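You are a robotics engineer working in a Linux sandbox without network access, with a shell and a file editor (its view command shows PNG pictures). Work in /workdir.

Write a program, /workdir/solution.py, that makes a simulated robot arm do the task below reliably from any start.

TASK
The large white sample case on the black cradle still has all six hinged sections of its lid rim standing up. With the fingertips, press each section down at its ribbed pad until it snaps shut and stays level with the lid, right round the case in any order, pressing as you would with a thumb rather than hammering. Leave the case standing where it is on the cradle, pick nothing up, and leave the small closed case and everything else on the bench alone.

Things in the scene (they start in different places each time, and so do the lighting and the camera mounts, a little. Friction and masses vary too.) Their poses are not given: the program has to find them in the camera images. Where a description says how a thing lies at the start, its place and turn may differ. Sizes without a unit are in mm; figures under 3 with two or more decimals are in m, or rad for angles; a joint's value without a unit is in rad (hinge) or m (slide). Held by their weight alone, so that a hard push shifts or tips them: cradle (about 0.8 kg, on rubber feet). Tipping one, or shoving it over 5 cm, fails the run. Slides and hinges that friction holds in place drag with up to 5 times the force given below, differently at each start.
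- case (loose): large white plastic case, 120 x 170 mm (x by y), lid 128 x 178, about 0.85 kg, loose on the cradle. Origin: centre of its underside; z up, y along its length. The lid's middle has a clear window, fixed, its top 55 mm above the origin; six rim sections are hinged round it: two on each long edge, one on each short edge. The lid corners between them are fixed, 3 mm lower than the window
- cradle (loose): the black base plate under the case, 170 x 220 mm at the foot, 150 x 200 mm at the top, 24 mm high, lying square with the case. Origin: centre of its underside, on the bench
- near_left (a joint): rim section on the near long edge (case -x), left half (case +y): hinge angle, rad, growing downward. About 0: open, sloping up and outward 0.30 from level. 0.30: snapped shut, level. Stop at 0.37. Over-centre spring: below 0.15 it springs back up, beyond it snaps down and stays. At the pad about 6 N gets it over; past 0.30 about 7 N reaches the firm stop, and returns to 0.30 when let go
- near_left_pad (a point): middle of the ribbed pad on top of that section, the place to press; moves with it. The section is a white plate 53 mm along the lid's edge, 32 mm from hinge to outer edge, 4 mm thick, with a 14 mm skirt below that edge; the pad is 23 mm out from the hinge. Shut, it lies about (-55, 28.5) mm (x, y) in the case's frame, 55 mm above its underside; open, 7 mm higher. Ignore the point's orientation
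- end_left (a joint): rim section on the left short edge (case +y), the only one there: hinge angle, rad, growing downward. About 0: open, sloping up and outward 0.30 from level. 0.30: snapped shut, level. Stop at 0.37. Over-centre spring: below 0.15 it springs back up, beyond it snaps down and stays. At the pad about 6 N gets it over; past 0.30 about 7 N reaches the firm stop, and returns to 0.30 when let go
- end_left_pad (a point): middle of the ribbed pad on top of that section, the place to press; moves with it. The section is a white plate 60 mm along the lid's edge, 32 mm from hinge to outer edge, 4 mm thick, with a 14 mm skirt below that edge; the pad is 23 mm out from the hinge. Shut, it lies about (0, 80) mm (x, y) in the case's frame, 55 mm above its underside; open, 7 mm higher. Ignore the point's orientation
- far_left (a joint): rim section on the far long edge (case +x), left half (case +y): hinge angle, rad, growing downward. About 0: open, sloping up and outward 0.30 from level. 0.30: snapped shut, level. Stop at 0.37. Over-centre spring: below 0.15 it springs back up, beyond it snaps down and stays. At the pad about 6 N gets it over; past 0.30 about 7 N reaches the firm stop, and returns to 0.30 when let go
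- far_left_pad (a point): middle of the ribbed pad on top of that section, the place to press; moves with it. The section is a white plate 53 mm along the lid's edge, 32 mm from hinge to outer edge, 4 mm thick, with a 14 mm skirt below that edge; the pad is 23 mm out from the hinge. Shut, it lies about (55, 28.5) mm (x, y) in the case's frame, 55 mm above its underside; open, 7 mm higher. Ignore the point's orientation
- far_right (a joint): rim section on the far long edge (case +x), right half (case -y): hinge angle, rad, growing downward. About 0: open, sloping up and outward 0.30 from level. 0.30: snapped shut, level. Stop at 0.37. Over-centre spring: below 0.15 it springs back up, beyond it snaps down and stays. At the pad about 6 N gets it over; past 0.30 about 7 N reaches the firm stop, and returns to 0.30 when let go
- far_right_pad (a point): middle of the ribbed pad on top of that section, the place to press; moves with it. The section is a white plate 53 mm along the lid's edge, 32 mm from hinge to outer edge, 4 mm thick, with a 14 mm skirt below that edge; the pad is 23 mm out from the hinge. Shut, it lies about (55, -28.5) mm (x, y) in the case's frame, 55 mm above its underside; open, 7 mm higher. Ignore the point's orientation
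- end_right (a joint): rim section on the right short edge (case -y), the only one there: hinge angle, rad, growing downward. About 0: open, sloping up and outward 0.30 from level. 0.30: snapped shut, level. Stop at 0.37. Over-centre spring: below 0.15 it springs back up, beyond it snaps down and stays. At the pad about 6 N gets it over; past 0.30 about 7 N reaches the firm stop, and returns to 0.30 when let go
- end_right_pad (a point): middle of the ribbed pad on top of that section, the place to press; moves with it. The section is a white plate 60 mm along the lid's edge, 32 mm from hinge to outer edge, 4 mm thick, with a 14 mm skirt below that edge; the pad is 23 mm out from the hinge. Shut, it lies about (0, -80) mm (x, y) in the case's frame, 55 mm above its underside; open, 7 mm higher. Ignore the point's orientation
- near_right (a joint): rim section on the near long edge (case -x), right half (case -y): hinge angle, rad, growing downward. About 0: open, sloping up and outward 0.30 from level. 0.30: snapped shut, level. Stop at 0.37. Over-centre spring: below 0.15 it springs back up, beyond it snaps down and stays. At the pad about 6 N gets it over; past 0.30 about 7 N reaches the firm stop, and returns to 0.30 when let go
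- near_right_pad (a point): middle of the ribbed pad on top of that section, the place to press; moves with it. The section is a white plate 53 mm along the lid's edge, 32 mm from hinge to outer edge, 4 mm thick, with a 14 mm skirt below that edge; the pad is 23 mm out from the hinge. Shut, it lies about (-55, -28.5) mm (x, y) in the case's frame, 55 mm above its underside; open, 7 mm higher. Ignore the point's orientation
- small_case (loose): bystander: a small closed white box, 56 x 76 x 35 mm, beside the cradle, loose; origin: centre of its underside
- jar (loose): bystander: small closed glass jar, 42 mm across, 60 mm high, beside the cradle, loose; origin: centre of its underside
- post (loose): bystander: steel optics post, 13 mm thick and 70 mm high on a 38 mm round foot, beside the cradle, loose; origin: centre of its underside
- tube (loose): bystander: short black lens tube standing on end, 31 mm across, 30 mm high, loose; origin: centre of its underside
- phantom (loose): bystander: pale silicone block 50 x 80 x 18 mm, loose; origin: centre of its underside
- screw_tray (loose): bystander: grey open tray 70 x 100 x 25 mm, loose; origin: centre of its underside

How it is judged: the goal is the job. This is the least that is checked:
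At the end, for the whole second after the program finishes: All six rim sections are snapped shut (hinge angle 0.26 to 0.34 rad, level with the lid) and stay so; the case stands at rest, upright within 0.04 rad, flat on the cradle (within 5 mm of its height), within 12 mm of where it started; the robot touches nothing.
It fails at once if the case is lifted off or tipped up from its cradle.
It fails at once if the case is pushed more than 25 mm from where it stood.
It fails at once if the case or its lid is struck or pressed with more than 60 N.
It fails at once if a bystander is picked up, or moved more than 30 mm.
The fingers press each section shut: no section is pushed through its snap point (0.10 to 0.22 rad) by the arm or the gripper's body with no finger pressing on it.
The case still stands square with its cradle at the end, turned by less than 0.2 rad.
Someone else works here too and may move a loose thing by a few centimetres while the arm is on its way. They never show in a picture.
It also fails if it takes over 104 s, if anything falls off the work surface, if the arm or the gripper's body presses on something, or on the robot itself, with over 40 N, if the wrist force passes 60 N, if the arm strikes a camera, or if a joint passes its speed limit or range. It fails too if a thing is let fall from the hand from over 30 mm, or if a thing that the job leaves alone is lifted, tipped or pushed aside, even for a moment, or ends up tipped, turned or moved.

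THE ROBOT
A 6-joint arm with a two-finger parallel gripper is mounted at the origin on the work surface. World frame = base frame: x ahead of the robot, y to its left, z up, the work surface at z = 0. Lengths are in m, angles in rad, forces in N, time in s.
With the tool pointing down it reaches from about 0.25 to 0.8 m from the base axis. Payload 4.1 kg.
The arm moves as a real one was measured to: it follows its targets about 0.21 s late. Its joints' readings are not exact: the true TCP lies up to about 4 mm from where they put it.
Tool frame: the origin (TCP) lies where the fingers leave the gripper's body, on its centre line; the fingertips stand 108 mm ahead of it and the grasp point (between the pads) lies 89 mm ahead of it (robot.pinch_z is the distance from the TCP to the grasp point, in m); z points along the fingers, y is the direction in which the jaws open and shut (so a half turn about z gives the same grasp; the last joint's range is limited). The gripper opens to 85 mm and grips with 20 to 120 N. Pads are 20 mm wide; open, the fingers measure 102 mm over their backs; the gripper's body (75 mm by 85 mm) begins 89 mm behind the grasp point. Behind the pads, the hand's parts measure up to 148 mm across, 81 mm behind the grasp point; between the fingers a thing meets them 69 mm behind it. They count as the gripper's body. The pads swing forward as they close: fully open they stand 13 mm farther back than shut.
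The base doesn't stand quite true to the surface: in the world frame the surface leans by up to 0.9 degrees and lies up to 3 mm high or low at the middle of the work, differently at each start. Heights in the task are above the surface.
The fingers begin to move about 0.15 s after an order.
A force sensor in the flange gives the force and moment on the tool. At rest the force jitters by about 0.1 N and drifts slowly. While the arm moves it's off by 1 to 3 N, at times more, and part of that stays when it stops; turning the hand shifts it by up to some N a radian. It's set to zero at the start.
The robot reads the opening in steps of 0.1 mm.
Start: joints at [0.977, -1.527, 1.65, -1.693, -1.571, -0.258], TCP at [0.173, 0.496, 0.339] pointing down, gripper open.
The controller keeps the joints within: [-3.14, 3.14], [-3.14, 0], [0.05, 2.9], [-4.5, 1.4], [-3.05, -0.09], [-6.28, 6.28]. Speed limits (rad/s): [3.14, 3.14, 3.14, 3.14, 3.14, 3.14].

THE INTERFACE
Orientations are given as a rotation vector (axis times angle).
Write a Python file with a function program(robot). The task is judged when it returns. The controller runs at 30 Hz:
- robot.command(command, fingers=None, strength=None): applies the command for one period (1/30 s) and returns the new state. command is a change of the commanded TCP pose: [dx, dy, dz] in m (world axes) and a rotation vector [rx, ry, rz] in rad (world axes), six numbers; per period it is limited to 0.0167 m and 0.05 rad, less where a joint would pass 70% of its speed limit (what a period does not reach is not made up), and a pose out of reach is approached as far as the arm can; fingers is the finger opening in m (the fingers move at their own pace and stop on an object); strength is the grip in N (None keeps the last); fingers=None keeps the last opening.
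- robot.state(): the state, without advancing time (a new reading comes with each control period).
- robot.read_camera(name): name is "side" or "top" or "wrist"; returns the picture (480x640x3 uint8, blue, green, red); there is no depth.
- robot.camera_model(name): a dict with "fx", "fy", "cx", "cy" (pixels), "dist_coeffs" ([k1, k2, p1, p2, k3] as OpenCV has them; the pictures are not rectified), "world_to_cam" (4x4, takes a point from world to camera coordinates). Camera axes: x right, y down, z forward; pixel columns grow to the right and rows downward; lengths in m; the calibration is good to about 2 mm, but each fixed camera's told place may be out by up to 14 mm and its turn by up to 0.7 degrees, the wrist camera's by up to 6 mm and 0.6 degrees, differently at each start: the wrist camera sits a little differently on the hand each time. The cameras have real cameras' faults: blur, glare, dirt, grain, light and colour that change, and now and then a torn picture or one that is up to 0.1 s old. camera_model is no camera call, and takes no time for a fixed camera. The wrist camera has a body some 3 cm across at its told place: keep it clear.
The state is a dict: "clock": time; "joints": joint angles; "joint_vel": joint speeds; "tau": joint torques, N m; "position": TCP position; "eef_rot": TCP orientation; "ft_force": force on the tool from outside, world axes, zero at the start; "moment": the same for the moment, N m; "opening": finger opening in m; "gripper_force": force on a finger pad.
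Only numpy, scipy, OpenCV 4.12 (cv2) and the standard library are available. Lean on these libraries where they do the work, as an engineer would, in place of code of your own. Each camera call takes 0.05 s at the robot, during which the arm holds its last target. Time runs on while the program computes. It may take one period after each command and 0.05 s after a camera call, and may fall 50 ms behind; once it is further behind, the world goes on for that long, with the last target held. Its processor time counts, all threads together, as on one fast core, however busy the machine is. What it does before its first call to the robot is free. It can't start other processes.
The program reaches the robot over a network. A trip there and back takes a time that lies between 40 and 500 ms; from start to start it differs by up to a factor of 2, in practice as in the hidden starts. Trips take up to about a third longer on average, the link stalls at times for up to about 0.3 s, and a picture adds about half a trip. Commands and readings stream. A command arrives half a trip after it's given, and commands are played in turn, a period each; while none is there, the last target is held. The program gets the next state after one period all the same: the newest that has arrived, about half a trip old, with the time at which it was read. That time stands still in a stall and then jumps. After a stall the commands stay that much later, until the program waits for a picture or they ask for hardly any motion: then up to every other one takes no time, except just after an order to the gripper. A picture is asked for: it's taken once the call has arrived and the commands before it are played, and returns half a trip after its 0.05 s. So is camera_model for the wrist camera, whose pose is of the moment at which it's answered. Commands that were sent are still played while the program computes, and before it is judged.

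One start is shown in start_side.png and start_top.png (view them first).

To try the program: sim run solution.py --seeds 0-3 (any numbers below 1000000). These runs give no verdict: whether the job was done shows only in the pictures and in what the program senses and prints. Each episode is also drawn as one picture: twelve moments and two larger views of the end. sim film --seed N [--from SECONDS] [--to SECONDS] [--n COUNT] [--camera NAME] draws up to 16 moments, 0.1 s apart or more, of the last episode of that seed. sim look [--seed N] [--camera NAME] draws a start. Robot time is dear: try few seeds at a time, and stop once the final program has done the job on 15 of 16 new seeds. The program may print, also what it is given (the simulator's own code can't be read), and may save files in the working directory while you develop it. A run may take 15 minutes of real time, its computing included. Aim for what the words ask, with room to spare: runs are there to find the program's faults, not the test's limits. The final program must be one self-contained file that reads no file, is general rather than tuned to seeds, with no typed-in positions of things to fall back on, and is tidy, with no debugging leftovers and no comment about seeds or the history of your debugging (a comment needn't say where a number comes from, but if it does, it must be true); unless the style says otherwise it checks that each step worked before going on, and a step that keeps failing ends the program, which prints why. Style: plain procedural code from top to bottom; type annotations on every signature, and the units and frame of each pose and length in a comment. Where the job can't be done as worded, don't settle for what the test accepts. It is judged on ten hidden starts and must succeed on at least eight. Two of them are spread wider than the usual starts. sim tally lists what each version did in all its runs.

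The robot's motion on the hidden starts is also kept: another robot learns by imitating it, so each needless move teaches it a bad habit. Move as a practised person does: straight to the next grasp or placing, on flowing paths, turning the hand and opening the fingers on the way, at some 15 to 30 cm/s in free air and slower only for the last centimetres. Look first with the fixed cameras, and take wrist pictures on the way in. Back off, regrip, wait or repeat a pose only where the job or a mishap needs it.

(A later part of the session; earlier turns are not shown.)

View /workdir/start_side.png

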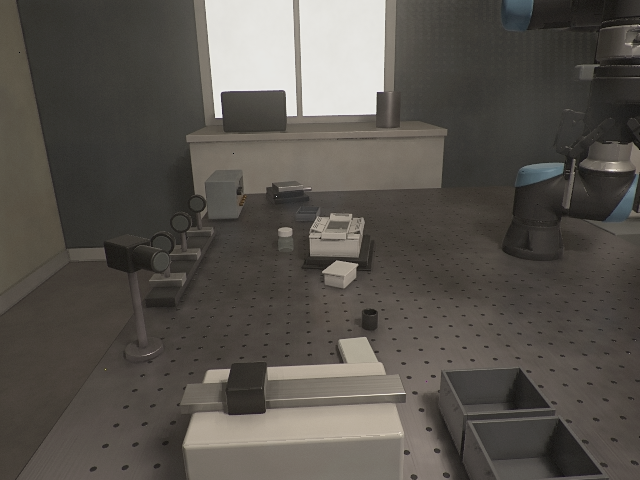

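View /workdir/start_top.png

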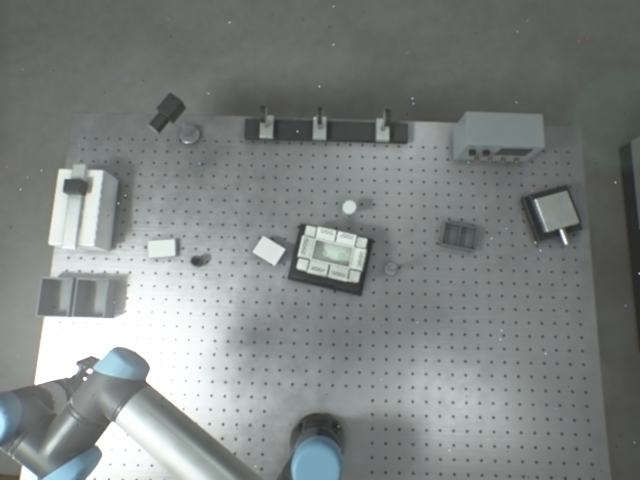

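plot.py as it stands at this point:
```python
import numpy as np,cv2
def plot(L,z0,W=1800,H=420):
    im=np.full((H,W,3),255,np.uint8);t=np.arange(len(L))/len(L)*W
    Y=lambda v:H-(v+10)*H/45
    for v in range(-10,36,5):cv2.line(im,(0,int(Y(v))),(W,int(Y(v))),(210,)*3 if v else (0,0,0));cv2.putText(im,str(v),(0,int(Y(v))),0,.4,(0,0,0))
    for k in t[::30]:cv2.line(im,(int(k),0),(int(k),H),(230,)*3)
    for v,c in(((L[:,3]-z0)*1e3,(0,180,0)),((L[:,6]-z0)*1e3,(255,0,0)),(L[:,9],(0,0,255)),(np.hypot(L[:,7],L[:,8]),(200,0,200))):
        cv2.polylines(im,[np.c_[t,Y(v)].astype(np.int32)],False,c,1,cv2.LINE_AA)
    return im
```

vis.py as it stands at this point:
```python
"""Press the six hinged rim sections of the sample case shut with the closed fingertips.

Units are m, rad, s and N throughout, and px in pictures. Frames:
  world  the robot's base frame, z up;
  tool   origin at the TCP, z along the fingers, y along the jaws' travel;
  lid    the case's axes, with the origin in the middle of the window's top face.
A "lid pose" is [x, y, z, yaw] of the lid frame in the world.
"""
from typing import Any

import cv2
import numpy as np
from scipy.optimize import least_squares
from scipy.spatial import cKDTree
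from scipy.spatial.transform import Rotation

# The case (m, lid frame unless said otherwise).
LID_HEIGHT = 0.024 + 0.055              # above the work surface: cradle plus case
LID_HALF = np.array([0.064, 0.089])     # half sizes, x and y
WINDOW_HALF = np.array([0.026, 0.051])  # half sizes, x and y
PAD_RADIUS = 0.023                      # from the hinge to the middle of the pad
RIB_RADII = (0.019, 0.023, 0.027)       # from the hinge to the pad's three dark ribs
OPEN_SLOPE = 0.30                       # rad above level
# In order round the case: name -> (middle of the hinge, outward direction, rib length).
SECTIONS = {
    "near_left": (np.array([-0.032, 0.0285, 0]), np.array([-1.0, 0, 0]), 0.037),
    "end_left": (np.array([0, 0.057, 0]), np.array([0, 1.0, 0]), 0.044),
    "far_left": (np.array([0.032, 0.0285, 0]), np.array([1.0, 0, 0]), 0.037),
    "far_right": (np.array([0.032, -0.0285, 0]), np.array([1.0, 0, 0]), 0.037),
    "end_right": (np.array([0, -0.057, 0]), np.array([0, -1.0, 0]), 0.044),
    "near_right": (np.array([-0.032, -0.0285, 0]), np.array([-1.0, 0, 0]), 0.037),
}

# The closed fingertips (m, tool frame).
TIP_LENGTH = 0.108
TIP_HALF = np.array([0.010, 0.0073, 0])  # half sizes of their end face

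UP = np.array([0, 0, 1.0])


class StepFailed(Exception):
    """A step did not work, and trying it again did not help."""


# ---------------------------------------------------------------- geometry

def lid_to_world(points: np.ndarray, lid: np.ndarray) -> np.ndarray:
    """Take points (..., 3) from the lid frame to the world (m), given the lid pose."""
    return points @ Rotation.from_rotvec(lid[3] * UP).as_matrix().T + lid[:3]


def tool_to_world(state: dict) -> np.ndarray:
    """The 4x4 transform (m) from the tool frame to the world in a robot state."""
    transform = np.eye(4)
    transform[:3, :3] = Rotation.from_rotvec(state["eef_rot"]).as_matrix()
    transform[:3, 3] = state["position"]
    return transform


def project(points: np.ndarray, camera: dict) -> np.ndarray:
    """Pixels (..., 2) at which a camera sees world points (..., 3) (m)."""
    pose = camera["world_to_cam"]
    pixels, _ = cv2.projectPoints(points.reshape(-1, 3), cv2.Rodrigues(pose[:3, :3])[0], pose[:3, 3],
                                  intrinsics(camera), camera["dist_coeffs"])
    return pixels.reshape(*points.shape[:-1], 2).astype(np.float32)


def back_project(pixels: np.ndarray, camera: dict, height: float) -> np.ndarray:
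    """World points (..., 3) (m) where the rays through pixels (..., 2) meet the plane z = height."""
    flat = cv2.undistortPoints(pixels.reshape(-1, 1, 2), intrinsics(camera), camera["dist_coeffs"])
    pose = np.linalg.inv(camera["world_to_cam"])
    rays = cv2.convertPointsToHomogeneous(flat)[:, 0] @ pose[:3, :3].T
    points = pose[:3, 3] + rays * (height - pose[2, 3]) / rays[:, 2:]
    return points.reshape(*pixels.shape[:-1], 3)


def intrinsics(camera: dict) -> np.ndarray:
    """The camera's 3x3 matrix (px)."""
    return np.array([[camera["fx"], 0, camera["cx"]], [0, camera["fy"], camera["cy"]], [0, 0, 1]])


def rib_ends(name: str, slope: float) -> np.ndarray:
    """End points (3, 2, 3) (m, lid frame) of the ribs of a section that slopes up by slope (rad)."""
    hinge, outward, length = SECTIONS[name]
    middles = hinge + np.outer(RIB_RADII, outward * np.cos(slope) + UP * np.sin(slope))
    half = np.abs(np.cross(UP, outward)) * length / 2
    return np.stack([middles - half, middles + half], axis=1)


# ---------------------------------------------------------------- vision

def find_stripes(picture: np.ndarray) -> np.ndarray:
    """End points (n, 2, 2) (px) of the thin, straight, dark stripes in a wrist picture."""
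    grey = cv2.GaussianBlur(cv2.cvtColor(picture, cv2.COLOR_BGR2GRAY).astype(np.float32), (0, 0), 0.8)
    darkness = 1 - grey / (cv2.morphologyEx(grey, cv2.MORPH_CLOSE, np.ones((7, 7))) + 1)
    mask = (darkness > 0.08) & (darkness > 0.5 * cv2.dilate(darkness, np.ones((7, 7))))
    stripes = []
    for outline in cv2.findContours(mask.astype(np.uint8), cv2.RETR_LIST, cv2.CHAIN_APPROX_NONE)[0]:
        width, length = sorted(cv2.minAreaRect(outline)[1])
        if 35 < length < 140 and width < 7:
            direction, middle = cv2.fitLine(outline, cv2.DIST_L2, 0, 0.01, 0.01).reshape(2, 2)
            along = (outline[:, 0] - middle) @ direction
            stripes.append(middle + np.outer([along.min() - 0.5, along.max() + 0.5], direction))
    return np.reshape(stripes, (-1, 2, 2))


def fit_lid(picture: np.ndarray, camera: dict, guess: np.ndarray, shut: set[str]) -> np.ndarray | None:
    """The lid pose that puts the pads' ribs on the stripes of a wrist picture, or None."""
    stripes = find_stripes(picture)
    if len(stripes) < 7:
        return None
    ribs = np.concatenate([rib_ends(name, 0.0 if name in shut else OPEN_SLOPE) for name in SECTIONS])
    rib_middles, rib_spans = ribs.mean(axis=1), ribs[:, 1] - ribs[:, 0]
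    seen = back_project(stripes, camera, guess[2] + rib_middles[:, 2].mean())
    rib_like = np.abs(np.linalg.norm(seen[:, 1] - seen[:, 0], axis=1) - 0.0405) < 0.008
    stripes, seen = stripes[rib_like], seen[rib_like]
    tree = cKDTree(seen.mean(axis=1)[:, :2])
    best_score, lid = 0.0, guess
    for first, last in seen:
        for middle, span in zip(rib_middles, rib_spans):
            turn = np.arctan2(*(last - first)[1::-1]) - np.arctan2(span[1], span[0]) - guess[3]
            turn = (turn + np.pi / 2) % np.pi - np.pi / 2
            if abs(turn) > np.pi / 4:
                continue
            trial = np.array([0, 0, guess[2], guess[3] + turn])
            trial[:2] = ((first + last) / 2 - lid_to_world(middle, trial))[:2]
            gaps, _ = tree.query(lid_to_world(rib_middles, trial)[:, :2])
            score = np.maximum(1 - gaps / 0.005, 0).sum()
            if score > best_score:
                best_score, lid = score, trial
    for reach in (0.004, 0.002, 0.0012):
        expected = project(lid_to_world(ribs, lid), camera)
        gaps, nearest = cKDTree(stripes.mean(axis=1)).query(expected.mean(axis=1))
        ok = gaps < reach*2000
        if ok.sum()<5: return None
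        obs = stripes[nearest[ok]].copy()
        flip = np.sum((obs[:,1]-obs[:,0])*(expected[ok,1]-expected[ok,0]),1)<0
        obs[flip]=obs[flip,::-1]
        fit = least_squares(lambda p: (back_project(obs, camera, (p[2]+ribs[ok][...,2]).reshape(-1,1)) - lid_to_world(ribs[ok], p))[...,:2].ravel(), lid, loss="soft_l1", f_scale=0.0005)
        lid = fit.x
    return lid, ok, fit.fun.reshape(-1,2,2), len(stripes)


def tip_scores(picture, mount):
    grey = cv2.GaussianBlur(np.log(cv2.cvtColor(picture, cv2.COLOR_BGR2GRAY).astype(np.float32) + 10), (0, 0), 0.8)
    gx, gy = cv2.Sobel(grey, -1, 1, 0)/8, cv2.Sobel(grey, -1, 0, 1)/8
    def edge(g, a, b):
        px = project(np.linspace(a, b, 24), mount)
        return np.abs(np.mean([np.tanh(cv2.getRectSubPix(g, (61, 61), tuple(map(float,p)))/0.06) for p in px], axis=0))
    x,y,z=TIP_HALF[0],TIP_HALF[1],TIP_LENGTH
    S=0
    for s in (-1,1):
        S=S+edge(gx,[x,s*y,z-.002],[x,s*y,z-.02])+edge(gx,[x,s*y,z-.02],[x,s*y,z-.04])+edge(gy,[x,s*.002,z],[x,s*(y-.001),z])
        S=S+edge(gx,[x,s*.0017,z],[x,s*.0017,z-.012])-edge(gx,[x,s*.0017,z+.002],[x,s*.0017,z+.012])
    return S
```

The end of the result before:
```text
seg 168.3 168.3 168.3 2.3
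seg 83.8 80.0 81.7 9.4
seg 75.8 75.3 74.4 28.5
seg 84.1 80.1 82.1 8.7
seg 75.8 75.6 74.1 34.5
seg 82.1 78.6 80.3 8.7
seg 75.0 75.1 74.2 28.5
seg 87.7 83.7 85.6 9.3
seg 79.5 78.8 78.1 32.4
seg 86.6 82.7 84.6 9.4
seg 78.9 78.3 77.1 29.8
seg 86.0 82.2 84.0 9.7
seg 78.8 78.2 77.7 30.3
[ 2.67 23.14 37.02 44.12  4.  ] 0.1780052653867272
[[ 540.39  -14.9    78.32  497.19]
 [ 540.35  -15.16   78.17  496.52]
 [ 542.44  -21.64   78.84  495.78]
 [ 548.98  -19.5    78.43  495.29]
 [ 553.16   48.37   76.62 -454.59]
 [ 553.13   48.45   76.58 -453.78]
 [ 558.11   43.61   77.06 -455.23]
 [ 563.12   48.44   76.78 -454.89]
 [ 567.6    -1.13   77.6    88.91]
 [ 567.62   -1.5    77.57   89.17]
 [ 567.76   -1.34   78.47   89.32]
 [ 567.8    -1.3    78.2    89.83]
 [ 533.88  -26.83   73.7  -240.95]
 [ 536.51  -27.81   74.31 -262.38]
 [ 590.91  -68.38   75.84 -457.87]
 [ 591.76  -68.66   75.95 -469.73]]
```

```bash
cd /workdir; cat > solution.py <<'E'
"""Press the six hinged rim sections of the sample case shut with the closed fingertips.

The top camera finds the case roughly; a wrist picture on the way in fixes it by the ribs of its
pads. The fingers then hop round the lid, and each press ends when the section is felt to snap.

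Units are m, rad, s and N throughout, and px in pictures. Frames:
  world  the robot's base frame, z up;
  tool   origin at the TCP, z along the fingers, y along the jaws' travel;
  lid    the case's axes, with the origin in the middle of the window's top face.
A "lid pose" is [x, y, z, yaw] of the lid frame in the world. A "hand pose" is [x, y, z, yaw] in
the world: the place of the closed fingertips, pointing down, and the heading of the tool's x axis.
"""
from typing import Any

import cv2
import numpy as np
from scipy.interpolate import BPoly
from scipy.optimize import least_squares
from scipy.spatial import KDTree
from scipy.spatial.transform import Rotation

# The case (m, lid frame unless said otherwise).
LID_HEIGHT = 0.024 + 0.055              # above the work surface: cradle plus case
LID_HALF = np.array([0.064, 0.089])     # half sizes, x and y
WINDOW_HALF = np.array([0.026, 0.051])  # half sizes, x and y
RIB_RADII = (0.019, 0.023, 0.027)       # along a section, from its hinge to its three dark ribs
HINGE_DEPTH = 0.0027                    # of the hinge's axis below the ribs of a shut section
OPEN_SLOPE = 0.30                       # rad above level
SNAP_HEIGHT = 0.006                     # middle of the stretch over which a pad resists the fingers
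# In order round the case: name -> (point over the hinge's middle, outward direction, rib length).
SECTIONS = {
    "near_left": (np.array([-0.032, 0.0285, 0]), np.array([-1.0, 0, 0]), 0.037),
    "end_left": (np.array([0, 0.057, 0]), np.array([0, 1.0, 0]), 0.044),
    "far_left": (np.array([0.032, 0.0285, 0]), np.array([1.0, 0, 0]), 0.037),
    "far_right": (np.array([0.032, -0.0285, 0]), np.array([1.0, 0, 0]), 0.037),
    "end_right": (np.array([0, -0.057, 0]), np.array([0, -1.0, 0]), 0.044),
    "near_right": (np.array([-0.032, -0.0285, 0]), np.array([-1.0, 0, 0]), 0.037),
}

# The closed fingertips (m, tool frame).
TIP_LENGTH = 0.108
TIP_HALF = np.array([0.010, 0.0073, 0])  # half sizes of their end face
RUBBER_HALF = 0.0017                     # half width of the dark rubber strip between them

# Motion.
PERIOD = 1 / 30                          # s
FREE_SPEED = 0.29                        # m/s, at most
TURN_SPEED = 1.2                         # rad/s, at most
PRESS_SPEED = 0.025                      # m/s, once the lid's height has been felt
FEEL_SPEED = 0.010                       # m/s, while it is in doubt
VIEW_X, VIEW_Z = -0.045, 0.065           # m, lid frame: fingertips for a view of the whole lid
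ATTEMPTS = 3

UP = np.array([0, 0, 1.0])


class StepFailed(Exception):
    """A step did not work, and trying it again did not help."""


# ---------------------------------------------------------------- geometry

def lid_to_world(points: np.ndarray, lid: np.ndarray) -> np.ndarray:
    """Take points (..., 3) from the lid frame to the world (m), given the lid pose."""
    return points @ cv2.Rodrigues(lid[3] * UP)[0].T + lid[:3]


def tool_to_world(state: dict) -> np.ndarray:
    """The 4x4 transform (m) from the tool frame to the world in a robot state."""
    transform = np.eye(4)
    transform[:3, :3] = Rotation.from_rotvec(state["eef_rot"]).as_matrix()
    transform[:3, 3] = state["position"]
    return transform


def hand_pose(state: dict) -> np.ndarray:
    """The measured hand pose (m, rad, world) in a robot state."""
    tool = tool_to_world(state)
    return np.append(tool[:3, 3] + TIP_LENGTH * tool[:3, 2], np.arctan2(tool[1, 0], tool[0, 0]))


def intrinsics(camera: dict) -> np.ndarray:
    """The camera's 3x3 matrix (px)."""
    return np.array([[camera["fx"], 0, camera["cx"]], [0, camera["fy"], camera["cy"]], [0, 0, 1]])


def project(points: np.ndarray, camera: dict) -> np.ndarray:
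    """Pixels (..., 2) at which a camera sees world points (..., 3) (m)."""
    pose = camera["world_to_cam"]
    pixels, _ = cv2.projectPoints(points.reshape(-1, 3), cv2.Rodrigues(pose[:3, :3])[0],
                                  pose[:3, 3], intrinsics(camera), camera["dist_coeffs"])
    return pixels.reshape(*points.shape[:-1], 2)


def back_project(pixels: np.ndarray, camera: dict, height: float) -> np.ndarray:
    """World points (..., 3) (m) where the rays through pixels (..., 2) meet z = height (m)."""
    flat = cv2.undistortPoints(pixels.reshape(-1, 1, 2), intrinsics(camera), camera["dist_coeffs"])
    pose = np.linalg.inv(camera["world_to_cam"])
    rays = cv2.convertPointsToHomogeneous(flat)[:, 0] @ pose[:3, :3].T
    points = pose[:3, 3] + rays * (height - pose[2, 3]) / rays[:, 2:]
    return points.reshape(*pixels.shape[:-1], 3)


def rib_ends(name: str, slope: float) -> np.ndarray:
    """End points (3, 2, 3) (m, lid frame) of the ribs of a section sloping up by slope (rad)."""
    hinge, outward, length = SECTIONS[name]
    along_plate = outward * np.cos(slope) + UP * np.sin(slope)
    normal = UP * np.cos(slope) - outward * np.sin(slope)
    middles = hinge + HINGE_DEPTH * (normal - UP) + np.outer(RIB_RADII, along_plate)
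    half = np.cross(UP, outward) * length / 2
    return np.stack([middles - half, middles + half], axis=1)


def press_point(name: str) -> np.ndarray:
    """Where (m, lid frame) the fingertips cover a pad and meet it first on its outermost rib."""
    hinge, outward, _ = SECTIONS[name]
    return hinge + outward * (RIB_RADII[-1] - np.abs(outward) @ TIP_HALF)


# ---------------------------------------------------------------- vision

def to_grey(picture: np.ndarray) -> np.ndarray:
    """The picture's brightness as floats, with the grain smoothed."""
    grey = cv2.cvtColor(picture, cv2.COLOR_BGR2GRAY).astype(np.float32)
    return cv2.GaussianBlur(grey, (0, 0), 0.8)


def match_lid(picture: np.ndarray, camera: dict) -> np.ndarray | None:
    """Rough lid pose (world) from a top picture: a white frame on a black ground. Or None."""
    cell = 0.004  # m, grid over the arm's reach at the height of the lid
    grid = np.mgrid[0.15:0.93:cell, -0.5:0.5:cell].transpose(1, 2, 0)
    grid = np.insert(grid, 2, LID_HEIGHT, axis=2)
    plan = cv2.remap(to_grey(picture), project(grid, camera).astype(np.float32), None,
                     cv2.INTER_LINEAR, borderMode=cv2.BORDER_REFLECT)
    border = 0.010  # m of black cradle round the lid
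    half = int(np.linalg.norm(LID_HALF + border) / cell)
    offsets = np.mgrid[-half:half + 1, -half:half + 1].transpose(1, 2, 0) * cell
    best_score, lid = 0.55, None
    for yaw in np.radians(np.arange(-90, 90, 6)):
        local = np.abs(offsets @ cv2.Rodrigues(yaw * UP)[0][:2, :2])
        template = (local < LID_HALF).all(axis=2) - 0.35 * (local < WINDOW_HALF).all(axis=2)
        mask = (local < LID_HALF + border).all(axis=2)
        scores = cv2.matchTemplate(plan, template.astype(np.float32), cv2.TM_CCOEFF_NORMED,
                                   mask=mask.astype(np.float32))
        _, score, _, (column, row) = cv2.minMaxLoc(np.where(np.abs(scores) <= 1, scores, 0))
        if score > best_score:
            best_score, lid = score, np.append(grid[row + half, column + half], yaw)
    return lid


def edge_strength(gradient: np.ndarray, mount: dict, start: list, end: list) -> np.ndarray:
    """How clearly a line from start to end (m, tool frame) shows, for each shift up to 22 px."""
    patches = [cv2.getRectSubPix(gradient, (45, 45), tuple(pixel))
               for pixel in project(np.linspace(start, end, 24), mount)]
    return np.abs(np.mean(patches, axis=0))


def correct_mount(picture: np.ndarray, mount: dict) -> dict:
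    """Shift the wrist camera's model until the closed fingertips lie where the picture has them.

    A mount is a camera model whose "world" is the tool frame (m).
    """
    brightness = np.log(to_grey(picture) + 10)
    across = np.tanh(2 * cv2.Sobel(brightness, -1, 1, 0))
    down = np.tanh(2 * cv2.Sobel(brightness, -1, 0, 1))
    x, z = TIP_HALF[0], TIP_LENGTH
    scores = 0
    for back, rubber in np.outer([-1, 1], [TIP_HALF[1], RUBBER_HALF]):
        scores += edge_strength(across, mount, [x, back, z - 0.002], [x, back, z - 0.02])
        scores += edge_strength(across, mount, [x, back, z - 0.02], [x, back, z - 0.04])
        scores += edge_strength(down, mount, [x, rubber, z], [x, 0.85 * back, z])
        # The rubber strip runs up to the tip and no farther.
        scores += edge_strength(across, mount, [x, rubber, z], [x, rubber, z - 0.012])
        scores -= edge_strength(across, mount, [x, rubber, z + 0.002], [x, rubber, z + 0.012])
    shift = np.array(cv2.minMaxLoc(scores)[3]) - len(scores) // 2  # px
    tip = np.array([x, 0, z])
    correction = np.eye(4)
    correction[:3, 3] = back_project(project(tip, mount) + shift, mount, z) - tip
    return dict(mount, world_to_cam=mount["world_to_cam"] @ correction)


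def find_stripes(picture: np.ndarray) -> np.ndarray:
    """End points (n, 2, 2) (px) of the thin, straight, dark stripes in a wrist picture."""
    grey, kernel = to_grey(picture), np.ones((7, 7), np.uint8)
    darkness = 1 - grey / (cv2.morphologyEx(grey, cv2.MORPH_CLOSE, kernel) + 1)
    mask = darkness > np.maximum(0.08, 0.5 * cv2.dilate(darkness, kernel))
    outlines, _ = cv2.findContours(mask.astype(np.uint8), cv2.RETR_LIST, cv2.CHAIN_APPROX_NONE)
    stripes = []
    for outline in outlines:
        width, length = sorted(cv2.minAreaRect(outline)[1])
        if 40 < length < 120 and width < 7:
            direction, middle = cv2.fitLine(outline, cv2.DIST_L2, 0, 0.01, 0.01).reshape(2, 2)
            along = (outline[:, 0] - middle) @ direction
            stripes.append(middle + np.outer([along.min() - 0.5, along.max() + 0.5], direction))
    return np.array(stripes, dtype=float).reshape(-1, 2, 2)


def place_ribs(ribs: np.ndarray, seen: np.ndarray, guess: np.ndarray) -> np.ndarray:
    """Lay each rib on each stripe in turn; return the lid pose (world) that explains most ribs.

    ribs (lid frame) and seen (world) are end points (n, 2, 3) in m; guess is a lid pose.
    """
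    middles, spans = ribs.mean(axis=1), ribs[:, 1] - ribs[:, 0]
    tree = KDTree(seen.mean(axis=1)[:, :2])
    best_score, lid = 0.0, guess
    for seen_middle, seen_span in zip(seen.mean(axis=1), seen[:, 1] - seen[:, 0]):
        turns = np.arctan2(seen_span[1], seen_span[0]) - np.arctan2(spans[:, 1], spans[:, 0])
        turns = (turns - guess[3] + np.pi / 2) % np.pi - np.pi / 2
        plausible = np.abs(turns) < np.pi / 4
        for middle, turn in zip(middles[plausible], turns[plausible]):
            trial = np.array([0, 0, guess[2], guess[3] + turn])
            trial[:2] = (seen_middle - lid_to_world(middle, trial))[:2]
            gaps, _ = tree.query(lid_to_world(middles, trial)[:, :2])
            score = np.maximum(1 - gaps / 0.005, 0).sum()
            if score > best_score:
                best_score, lid = score, trial
    return lid


def rib_errors(lid: np.ndarray, ribs: np.ndarray, stripes: np.ndarray, camera: dict) -> np.ndarray:
    """Offsets (px) of the ribs' ends (m, lid frame) from their stripes' ends, for a lid pose."""
    return project(lid_to_world(ribs, lid), camera).ravel() - stripes.ravel()


def fit_lid(picture: np.ndarray, camera: dict, guess: np.ndarray,
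            shut: set[str]) -> np.ndarray | None:
    """The lid pose (world) that puts the pads' ribs on the stripes of a wrist picture, or None."""
    least_ribs = 9
    stripes = find_stripes(picture)
    if len(stripes) < least_ribs:
        return None
    ribs = np.concatenate([rib_ends(name, 0 if name in shut else OPEN_SLOPE) for name in SECTIONS])
    lid = place_ribs(ribs, back_project(stripes, camera, guess[2] + ribs[..., 2].mean()), guess)
    either_way = KDTree(np.concatenate([stripes, stripes[:, ::-1]]).reshape(-1, 4))
    for tolerance in (12, 8, 5):  # px
        gaps, nearest = either_way.query(project(lid_to_world(ribs, lid), camera).reshape(-1, 4))
        found = gaps < tolerance
        if found.sum() < least_ribs:
            return None
        lid = least_squares(rib_errors, lid, loss="soft_l1", x_scale="jac",
                            args=(ribs[found], either_way.data[nearest[found]], camera)).x
    return lid if abs(lid[2] - LID_HEIGHT) < 0.02 else None


# ---------------------------------------------------------------- motion

def step_to(robot: Any, hand: np.ndarray, pose: np.ndarray) -> dict:
    """Command a hand pose (world) for one period. hand, the commanded pose, is kept up to date."""
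    dx, dy, dz, turn = pose - hand
    hand[:] = pose
    return robot.command([dx, dy, dz, 0, 0, turn], fingers=0.0)


def glide(robot: Any, hand: np.ndarray, goal: np.ndarray, arch: float,
          landing_speed: float = 0.0) -> None:
    """Go to the hand pose goal (world) on one smooth curve.

    The curve is drawn up towards z = arch (m, world) wherever it would run lower, and ends
    moving down at landing_speed (m/s).
    """
    knots = np.array([hand, hand, hand, goal, goal, goal])
    if np.linalg.norm((goal - hand)[:3]) > 0.2:  # on a long way, keep an even speed
        knots[2:4] = np.linspace(hand, goal, 4)[1:3]
    knots[2:4, 2] = np.maximum(knots[2:4, 2], arch)
    rates = BPoly(knots[:, None], [0, 1]).derivative()(np.linspace(0, 1, 21))
    duration = max(np.linalg.norm(rates[:, :3], axis=1).max() / FREE_SPEED,
                   np.abs(rates[:, 3]).max() / TURN_SPEED, 0.65)
    knots[4, 2] += landing_speed * duration / 5
    times = np.linspace(0, 1, round(duration / PERIOD) + 1)[1:]
    for pose in BPoly(knots[:, None], [0, 1])(times):
        step_to(robot, hand, pose)


def settle(robot: Any, hand: np.ndarray) -> None:
    """Let the arm catch up with the commanded hand pose (world), its fingers closed."""
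    for _ in range(round(3.0 / PERIOD)):
        state = step_to(robot, hand, hand)
        if np.linalg.norm((hand_pose(state) - hand)[:3]) < 0.006 and state["opening"] < 0.002:
            return
    raise StepFailed("the arm did not reach the viewing pose with its fingers closed")


# ---------------------------------------------------------------- the steps of the job

def find_case(robot: Any) -> np.ndarray:
    """Rough lid pose (world) from the top camera."""
    for _ in range(ATTEMPTS):
        lid = match_lid(robot.read_camera("top"), robot.camera_model("top"))
        if lid is not None:
            return lid
    raise StepFailed("the top camera does not show the case")


def view_lid(robot: Any, hand: np.ndarray, mount: dict, lid: np.ndarray, name: str,
             shut: set[str]) -> np.ndarray:
    """Measure the lid pose (world) from over the near edge, on the named section's half.

    lid is the pose expected. A try that fails is repeated from higher up, for a wider view.
    """
    y = np.clip(press_point(name)[1], -0.03, 0.03)  # m, lid frame
    for attempt in range(ATTEMPTS):
        spot = lid_to_world(np.array([VIEW_X, y, VIEW_Z + 0.04 * attempt]), lid)
        glide(robot, hand, np.append(spot, lid[3]), arch=spot[2])
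        settle(robot, hand)
        for _ in range(2):
            picture = robot.read_camera("wrist")
            world_to_tool = np.linalg.inv(tool_to_world(robot.state()))
            camera = correct_mount(picture, mount)
            camera["world_to_cam"] = camera["world_to_cam"] @ world_to_tool
            seen = fit_lid(picture, camera, lid, shut)
            if seen is not None:
                return seen
    raise StepFailed("the wrist camera does not show the ribbed pads")


def press(robot: Any, hand: np.ndarray, lid: np.ndarray, name: str, felt: bool) -> float | None:
    """Hop to a section and press it shut. Return the lid's z there (m, world), or None on a miss.

    felt tells whether the z of the lid pose (world) comes from touch or only from a picture.
    """
    doubt = 0.002 if felt else 0.007  # m, of the lid's z
    hover = lid_to_world(press_point(name) + (0.010 + doubt) * UP, lid)
    glide(robot, hand, np.append(hover, lid[3]), lid[2] + 0.03, PRESS_SPEED)
    heights, forces = [], []  # of the fingertips (m, world), and upward on them (N)
    for _ in range(round((3.0 if felt else 6.0) / PERIOD)):
        state = robot.state()
        heights.append(hand_pose(state)[2])
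        forces.append(state["ft_force"][2])
        load = np.array(forces) - np.median(forces[:10])
        if load.max() > 4.5 and load[-1] < 0.4 * load.max():  # it resisted, then snapped away
            resisting = load > 0.4 * load.max()
            return np.unique(np.array(heights)[resisting]).mean() - SNAP_HEIGHT
        if load[-1] > 4.5 and felt and heights[-1] < lid[2]:  # the fingers rest on it, level
            return heights[-1]
        if load[-1] > 18:  # more than any open section resists
            return None
        # The readings are late, so where the lid may be, the command stays close to them.
        if felt and hand[2] > lid[2] + 0.0015:
            z = hand[2] - PRESS_SPEED * PERIOD
        else:
            lead = 0.001 if felt else 0.0045  # m
            z = max(hand[2] - FEEL_SPEED * PERIOD, heights[-1] - lead, lid[2] - doubt - 0.001)
        if heights[-1] < lid[2] - doubt:
            return None
        step_to(robot, hand, np.array([hand[0], hand[1], min(z, hand[2]), hand[3]]))
    return None


def shut_lid(robot: Any) -> None:
    """Go round the lid; look again and take up what is left if a press misses."""
    start = robot.state()
    hand = hand_pose(start)
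    wrist = robot.camera_model("wrist")
    mount = dict(wrist, world_to_cam=wrist["world_to_cam"] @ tool_to_world(start))
    shut: set[str] = set()
    lid = view_lid(robot, hand, mount, find_case(robot), next(iter(SECTIONS)), shut)
    for _ in range(ATTEMPTS):
        for count, name in enumerate([name for name in SECTIONS if name not in shut]):
            level = press(robot, hand, lid, name, felt=count > 0)
            if level is None:
                print(f"{name} was not felt to shut")
                break
            lid[2] = level
            shut.add(name)
        lid = view_lid(robot, hand, mount, lid, name, shut)
        if len(shut) == len(SECTIONS):
            return
    raise StepFailed(f"still open after {ATTEMPTS} rounds: {sorted(SECTIONS.keys() - shut)}")


def program(robot: Any) -> None:
    """Do the job, and say how it ended."""
    try:
        shut_lid(robot)
        print("All six sections are shut.")
    except StepFailed as reason:
        print(f"Stopped: {reason}.")
E
cat > wrap.py <<'E'

import pickle
_prog,_press,_fit,_match,_cm=program,press,fit_lid,match_lid,correct_mount
D={'log':[],'fit':[],'press':[]}
class W:
    def __init__(s,r):s.r=r
    def __getattr__(s,n):return getattr(s.r,n)
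_step=step_to
def step_to(r,h,p):
    s=_step(r,h,p);D['log'].append(np.r_[s['clock'],h[:3],hand_pose(s)[:3],s['ft_force']]);return s
def press(r,h,lid,name,felt):
    n=len(D['log']);v=_press(r,h,lid,name,felt);L=np.array(D['log'][n:])
    D['press'].append('%s/%.0fN/%.1fs'%('None' if v is None else '%.1f'%(v*1e3),L[:,9].max(),len(L)/30));return v
def fit_lid(p,c,g,sh):
    v=_fit(p,c,g,sh);D['fit'].append((p,c,g.copy(),set(sh)));print('fit',v);return v
def match_lid(p,c):
    v=_match(p,c);D['top']=(p,c);print('top',v);return v
def correct_mount(p,m):
    v=_cm(p,m);D['mount']=m;print('tip',(np.linalg.inv(m['world_to_cam'])@v['world_to_cam'])[:2,3],end=' ');return v
def program(robot):
    np.set_printoptions(precision=4,suppress=True)
    _prog(robot);print(*D['press'])
    D['side']=(robot.read_camera('side'),robot.camera_model('side'))
    pickle.dump(D,open('data/r_%d.pkl'%D['top'][0].sum(),'wb'))
E
cat solution.py wrap.py > dev.py; sim run dev.py --seeds 6-9
cat > show.py <<'E'
from plot import *
import pickle,glob,os,sys
D=[pickle.load(open(f,'rb')) for f in sorted(glob.glob('data/r_*'),key=os.path.getmtime)[-int(sys.argv[1]):]]
cv2.imwrite('m.png',np.vstack([plot(np.array(d['log'])[90:],d['fit'][-1][2][2],1800,330) for d in D]))
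E
python3 show.py 4
```

View /workdir/m.png

```text
seed 6: ran (21.07 s, 0.2 s of it while the program computed)
  peaks (forces smoothed over 0.04 s; joint_speed as a share of its limit): {'wrist_N': 11.33, 'joint_speed': 0.21}
  printed:
    top [ 0.51    0.06    0.079  -0.1047]
    tip [-0.0035  0.0025] fit [ 0.5161  0.0647  0.0855 -0.1371]
    tip [-0.0017  0.0025] fit [ 0.5151  0.065   0.0861 -0.1462]
    All six sections are shut.
    79.3/11N/4.3s 79.5/9N/1.7s 79.0/8N/1.8s 79.0/9N/1.7s 78.7/10N/1.8s 79.2/10N/1.6s
seed 7: ran (19.1 s, 0.19 s of it while the program computed)
  peaks (forces smoothed over 0.04 s; joint_speed as a share of its limit): {'wrist_N': 10.69, 'joint_speed': 0.19}
  printed:
    top [ 0.506   0.176   0.079  -0.3142]
    tip [-0.0017 -0.0008] fit [ 0.5093  0.1761  0.0822 -0.2985]
    tip [-0.0022 -0.0008] fit [ 0.5105  0.1767  0.0829 -0.3041]
    All six sections are shut.
    79.5/10N/3.6s 80.7/8N/1.5s 79.4/9N/1.6s 79.2/8N/1.8s 77.8/8N/1.6s 77.5/11N/1.6s
seed 8: ran (19.33 s, 0.21 s of it while the program computed)
  peaks (forces smoothed over 0.04 s; joint_speed as a share of its limit): {'wrist_N': 10.52, 'joint_speed': 0.18}
  printed:
    top [0.602  0.18   0.079  0.3142]
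    tip [-0.003  -0.0012] fit [0.5996 0.1853 0.0789 0.3105]
    tip [-0.003  -0.0012] fit [0.6011 0.1859 0.079  0.3012]
    All six sections are shut.
    75.7/10N/3.6s 75.0/9N/1.6s 76.1/7N/1.7s 74.7/8N/1.7s 75.2/9N/1.5s 75.4/11N/1.6s
seed 9: ran (18.54 s, 0.2 s of it while the program computed)
  peaks (forces smoothed over 0.04 s; joint_speed as a share of its limit): {'wrist_N': 10.34, 'joint_speed': 0.25}
  printed:
    top [ 0.518  -0.092   0.079   0.3142]
    tip [-0.0013  0.0033] fit [ 0.504  -0.0996  0.0808  0.3037]
    tip [-0.0004  0.0029] fit [ 0.5043 -0.1003  0.0813  0.2945]
    All six sections are shut.
    77.1/9N/3.4s 76.5/8N/1.5s 75.9/7N/1.5s 76.3/9N/1.5s 76.5/9N/1.5s 77.1/9N/1.4s
seed 6 drawn, picture: /workdir/pics/film_10_6.png
seed 7 drawn, picture: /workdir/pics/film_10_7.png
seed 8 drawn, picture: /workdir/pics/film_10_8.png
seed 9 drawn, picture: /workdir/pics/film_10_9.png
4 run
```

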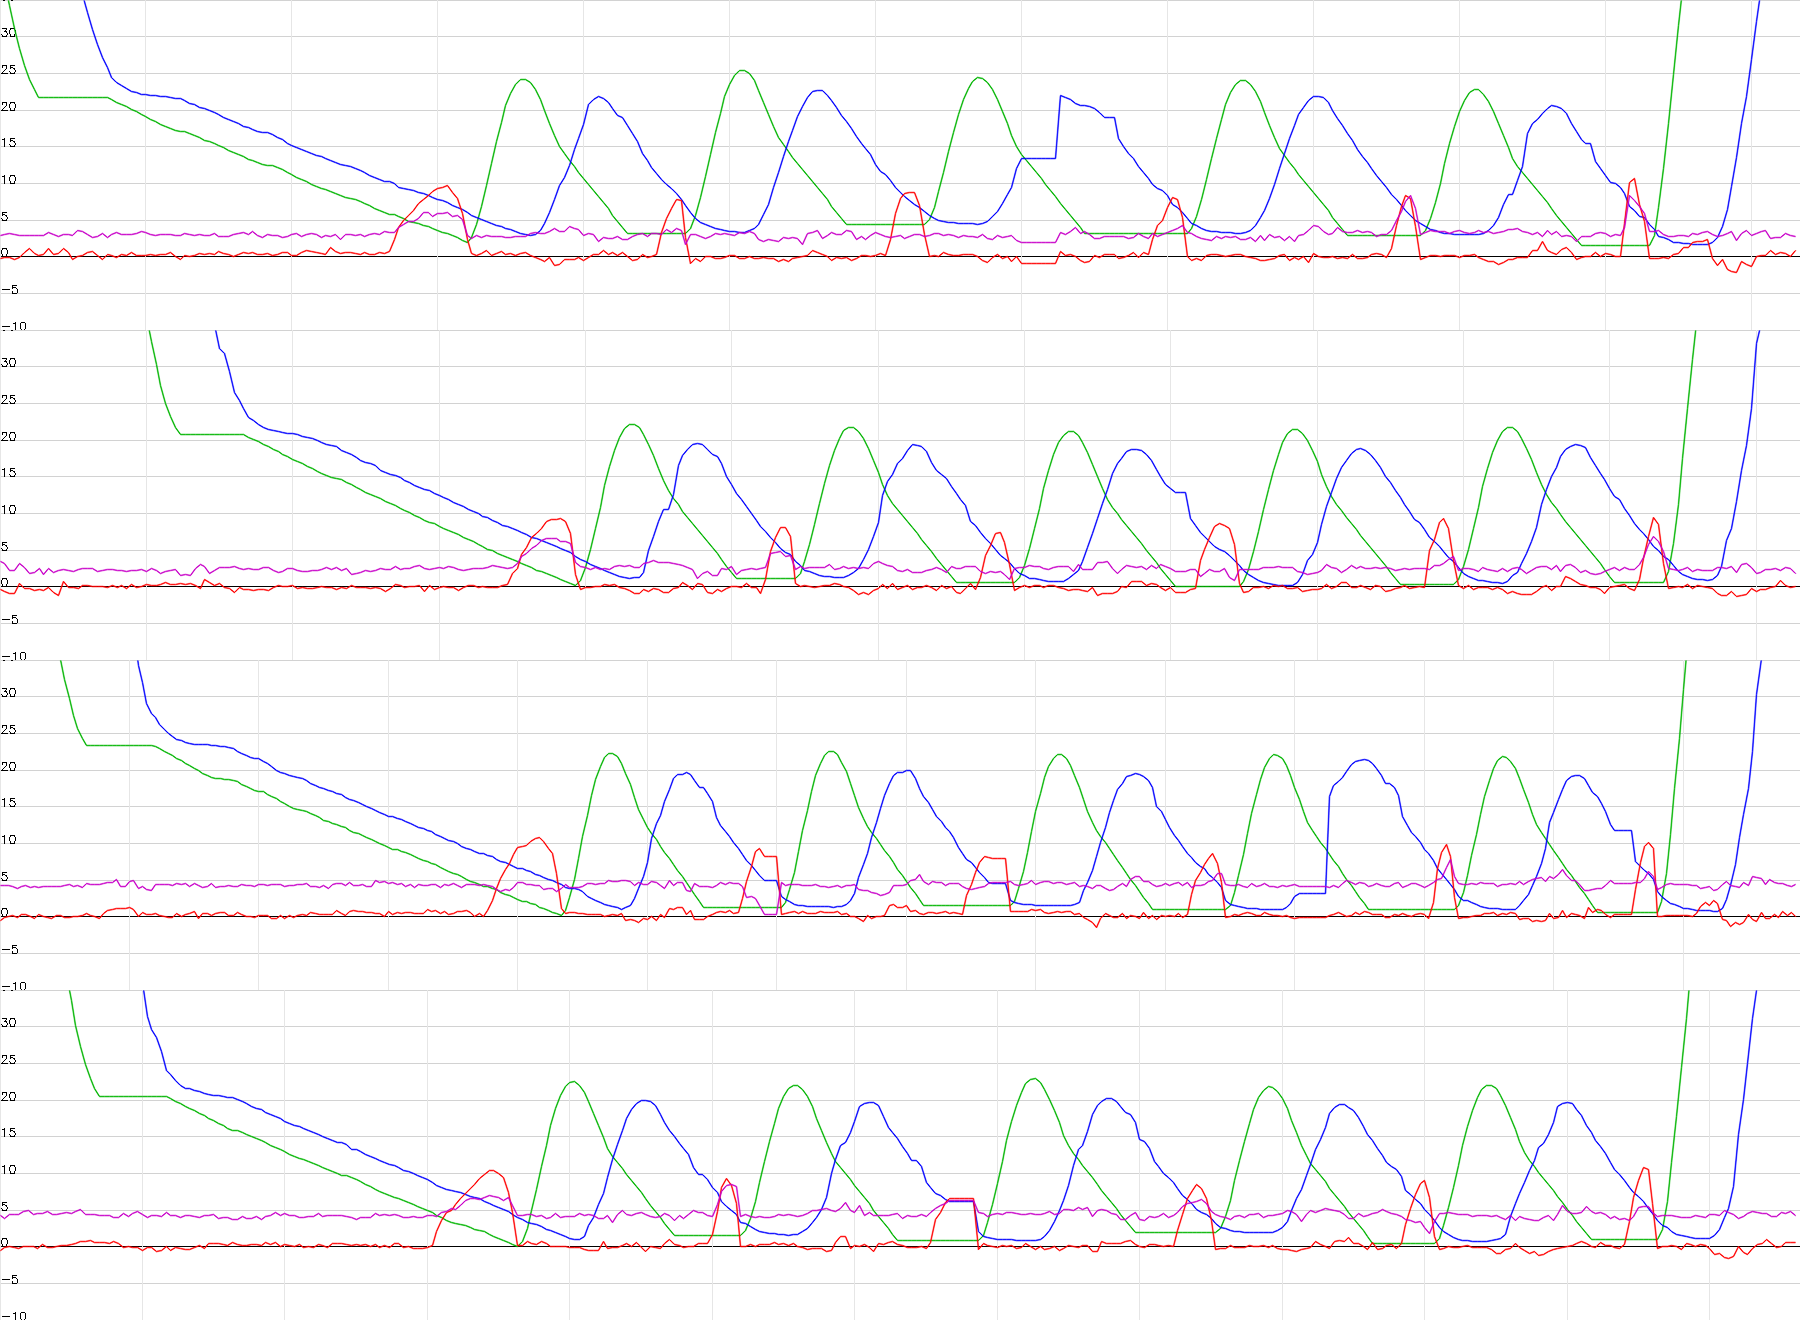

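View /workdir/pics/film_10_6.png

```bash
cd /workdir; cat > views.py <<'E'
from solution import *
import pickle,glob,os
np.set_printoptions(precision=1,suppress=True,linewidth=200)
V=[]
for f in sorted(glob.glob('data/p[12]*')+glob.glob('data/r_*'),key=os.path.getmtime):
    d=pickle.load(open(f,'rb'))
    if 'fit' in d:V+=d['fit']
    elif 'p2' in f:
        g=match_lid(*d['top']);V+=[(*d['w'][0][:2],g,set()),(*d['w'][1][:2],g,{'near_left','end_left','far_left'})]
E
cat > t.py <<'E'
from views import *
def gaps(p,c,lid):
    st=find_stripes(p);t=KDTree(np.concatenate([st,st[:,::-1]]).reshape(-1,4))
    return np.array([[np.median(t.query(project(lid_to_world(rib_ends(n,a),lid),c).reshape(-1,4))[0]) for n in SECTIONS] for a in (0,.3)])
for p,c,g,sh in V:
    a=gaps(p,c,fit_lid(p,c,g,sh));b=gaps(p,c,fit_lid(p,c,g,set(SECTIONS)))
    print(len(sh),'shut',a[0],'open',a[1],'| assumed all shut',b[0],b[1])
cv2.imwrite('m2.png',np.vstack([np.hstack([v[0] for v in V[4+k:10:2]]) for k in (0,1)]))
E
python3 t.py
```

View /workdir/m2.png

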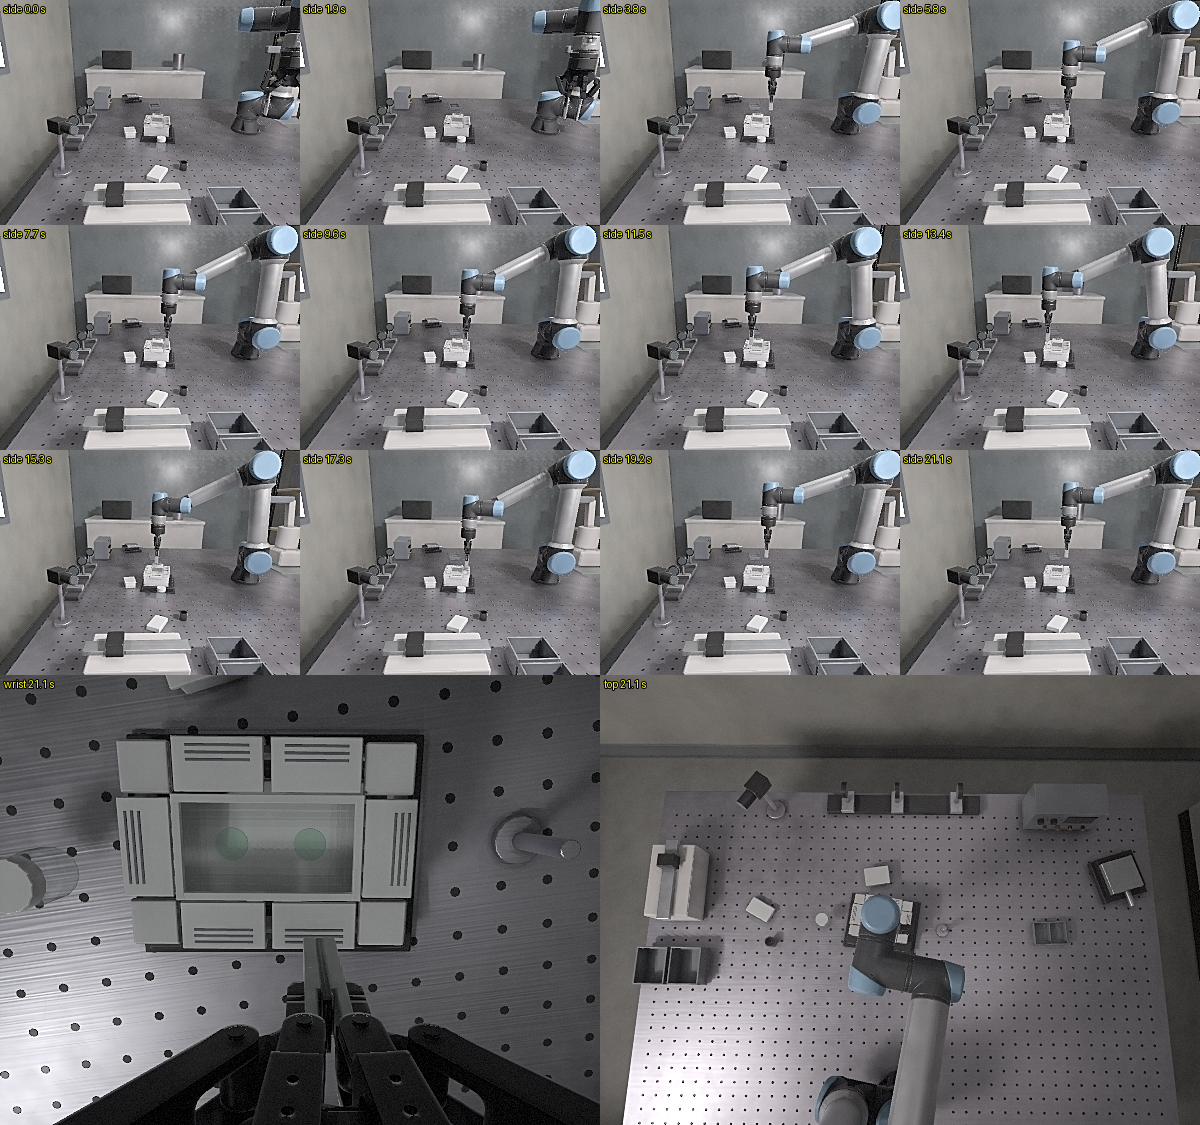

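```text
0 shut [1.6 2.7 2.8 4.8 2.4 4.7] open [0.7 0.5 0.8 0.7 0.9 0.6] | assumed all shut [2.1 2.  1.8 2.3 1.2 3. ] [2.  2.9 3.  2.8 3.5 2.2]
3 shut [0.9 0.8 0.7 3.2 2.3 1.7] open [3.6 1.9 4.9 0.7 0.5 0.4] | assumed all shut [1.1 0.9 0.6 2.2 1.9 2.1] [4.  1.9 4.9 1.2 1.5 1.2]
0 shut [1.5 2.3 2.8 4.4 3.4 4.5] open [0.4 0.4 0.5 1.  0.4 0.7] | assumed all shut [2.3 1.6 2.7 2.4 2.1 2.8] [2.2 2.3 2.1 3.1 2.6 2.2]
3 shut [0.7 0.6 0.7 3.  2.2 1.8] open [3.  3.4 5.3 0.7 0.7 0.6] | assumed all shut [0.3 0.5 0.9 1.6 2.2 1.9] [3.5 3.3 5.4 2.1 2.4 0.7]
0 shut [2.3 3.1 3.8 5.8 3.4 4.9] open [0.9 0.4 0.6 0.5 0.9 0.5] | assumed all shut [2.7 2.  2.4 2.5 1.7 2.6] [3.  3.6 3.4 3.6 4.8 3.6]
6 shut [0.5 0.9 0.8 0.5 0.7 0.5] open [3.9 3.2 5.8 4.  3.2 1.9] | assumed all shut [0.5 0.9 0.8 0.5 0.7 0.5] [3.9 3.2 5.8 4.  3.2 1.9]
0 shut [151.5   4.6   5.4   7.3   5.    5.5] open [150.5   0.4   0.5   0.6   0.4   0.5] | assumed all shut [148.    2.1   2.4   2.9   2.    2.7] [147.1   5.5   5.2   5.    5.4   5.2]
6 shut [0.7 0.4 0.3 0.4 0.3 0.7] open [3.7 3.4 5.3 4.  2.6 1.5] | assumed all shut [0.7 0.4 0.3 0.4 0.3 0.7] [3.7 3.4 5.3 4.  2.6 1.5]
0 shut [2.3 2.9 3.6 5.9 3.9 5.5] open [0.7 0.7 0.7 0.4 0.9 0.9] | assumed all shut [2.5 2.  2.1 2.6 2.1 3.2] [2.9 3.3 3.2 3.9 4.5 3.3]
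6 shut [ 1.1  0.8  0.7  0.6  0.8 10. ] open [ 3.1  3.3  6.   4.6  3.4 11.4] | assumed all shut [ 1.1  0.8  0.7  0.6  0.8 10. ] [ 3.1  3.3  6.   4.6  3.4 11.4]
0 shut [2.4 3.2 3.8 5.4 3.9 4.7] open [0.9 0.5 0.7 1.  0.3 0.8] | assumed all shut [2.6 1.8 2.  2.5 1.8 2.6] [3.  3.8 3.6 4.  3.8 3.1]
6 shut [0.6 0.7 0.4 0.4 0.7 0.5] open [3.6 3.7 6.1 4.3 2.9 1.6] | assumed all shut [0.6 0.7 0.4 0.4 0.7 0.5] [3.6 3.7 6.1 4.3 2.9 1.6]
```

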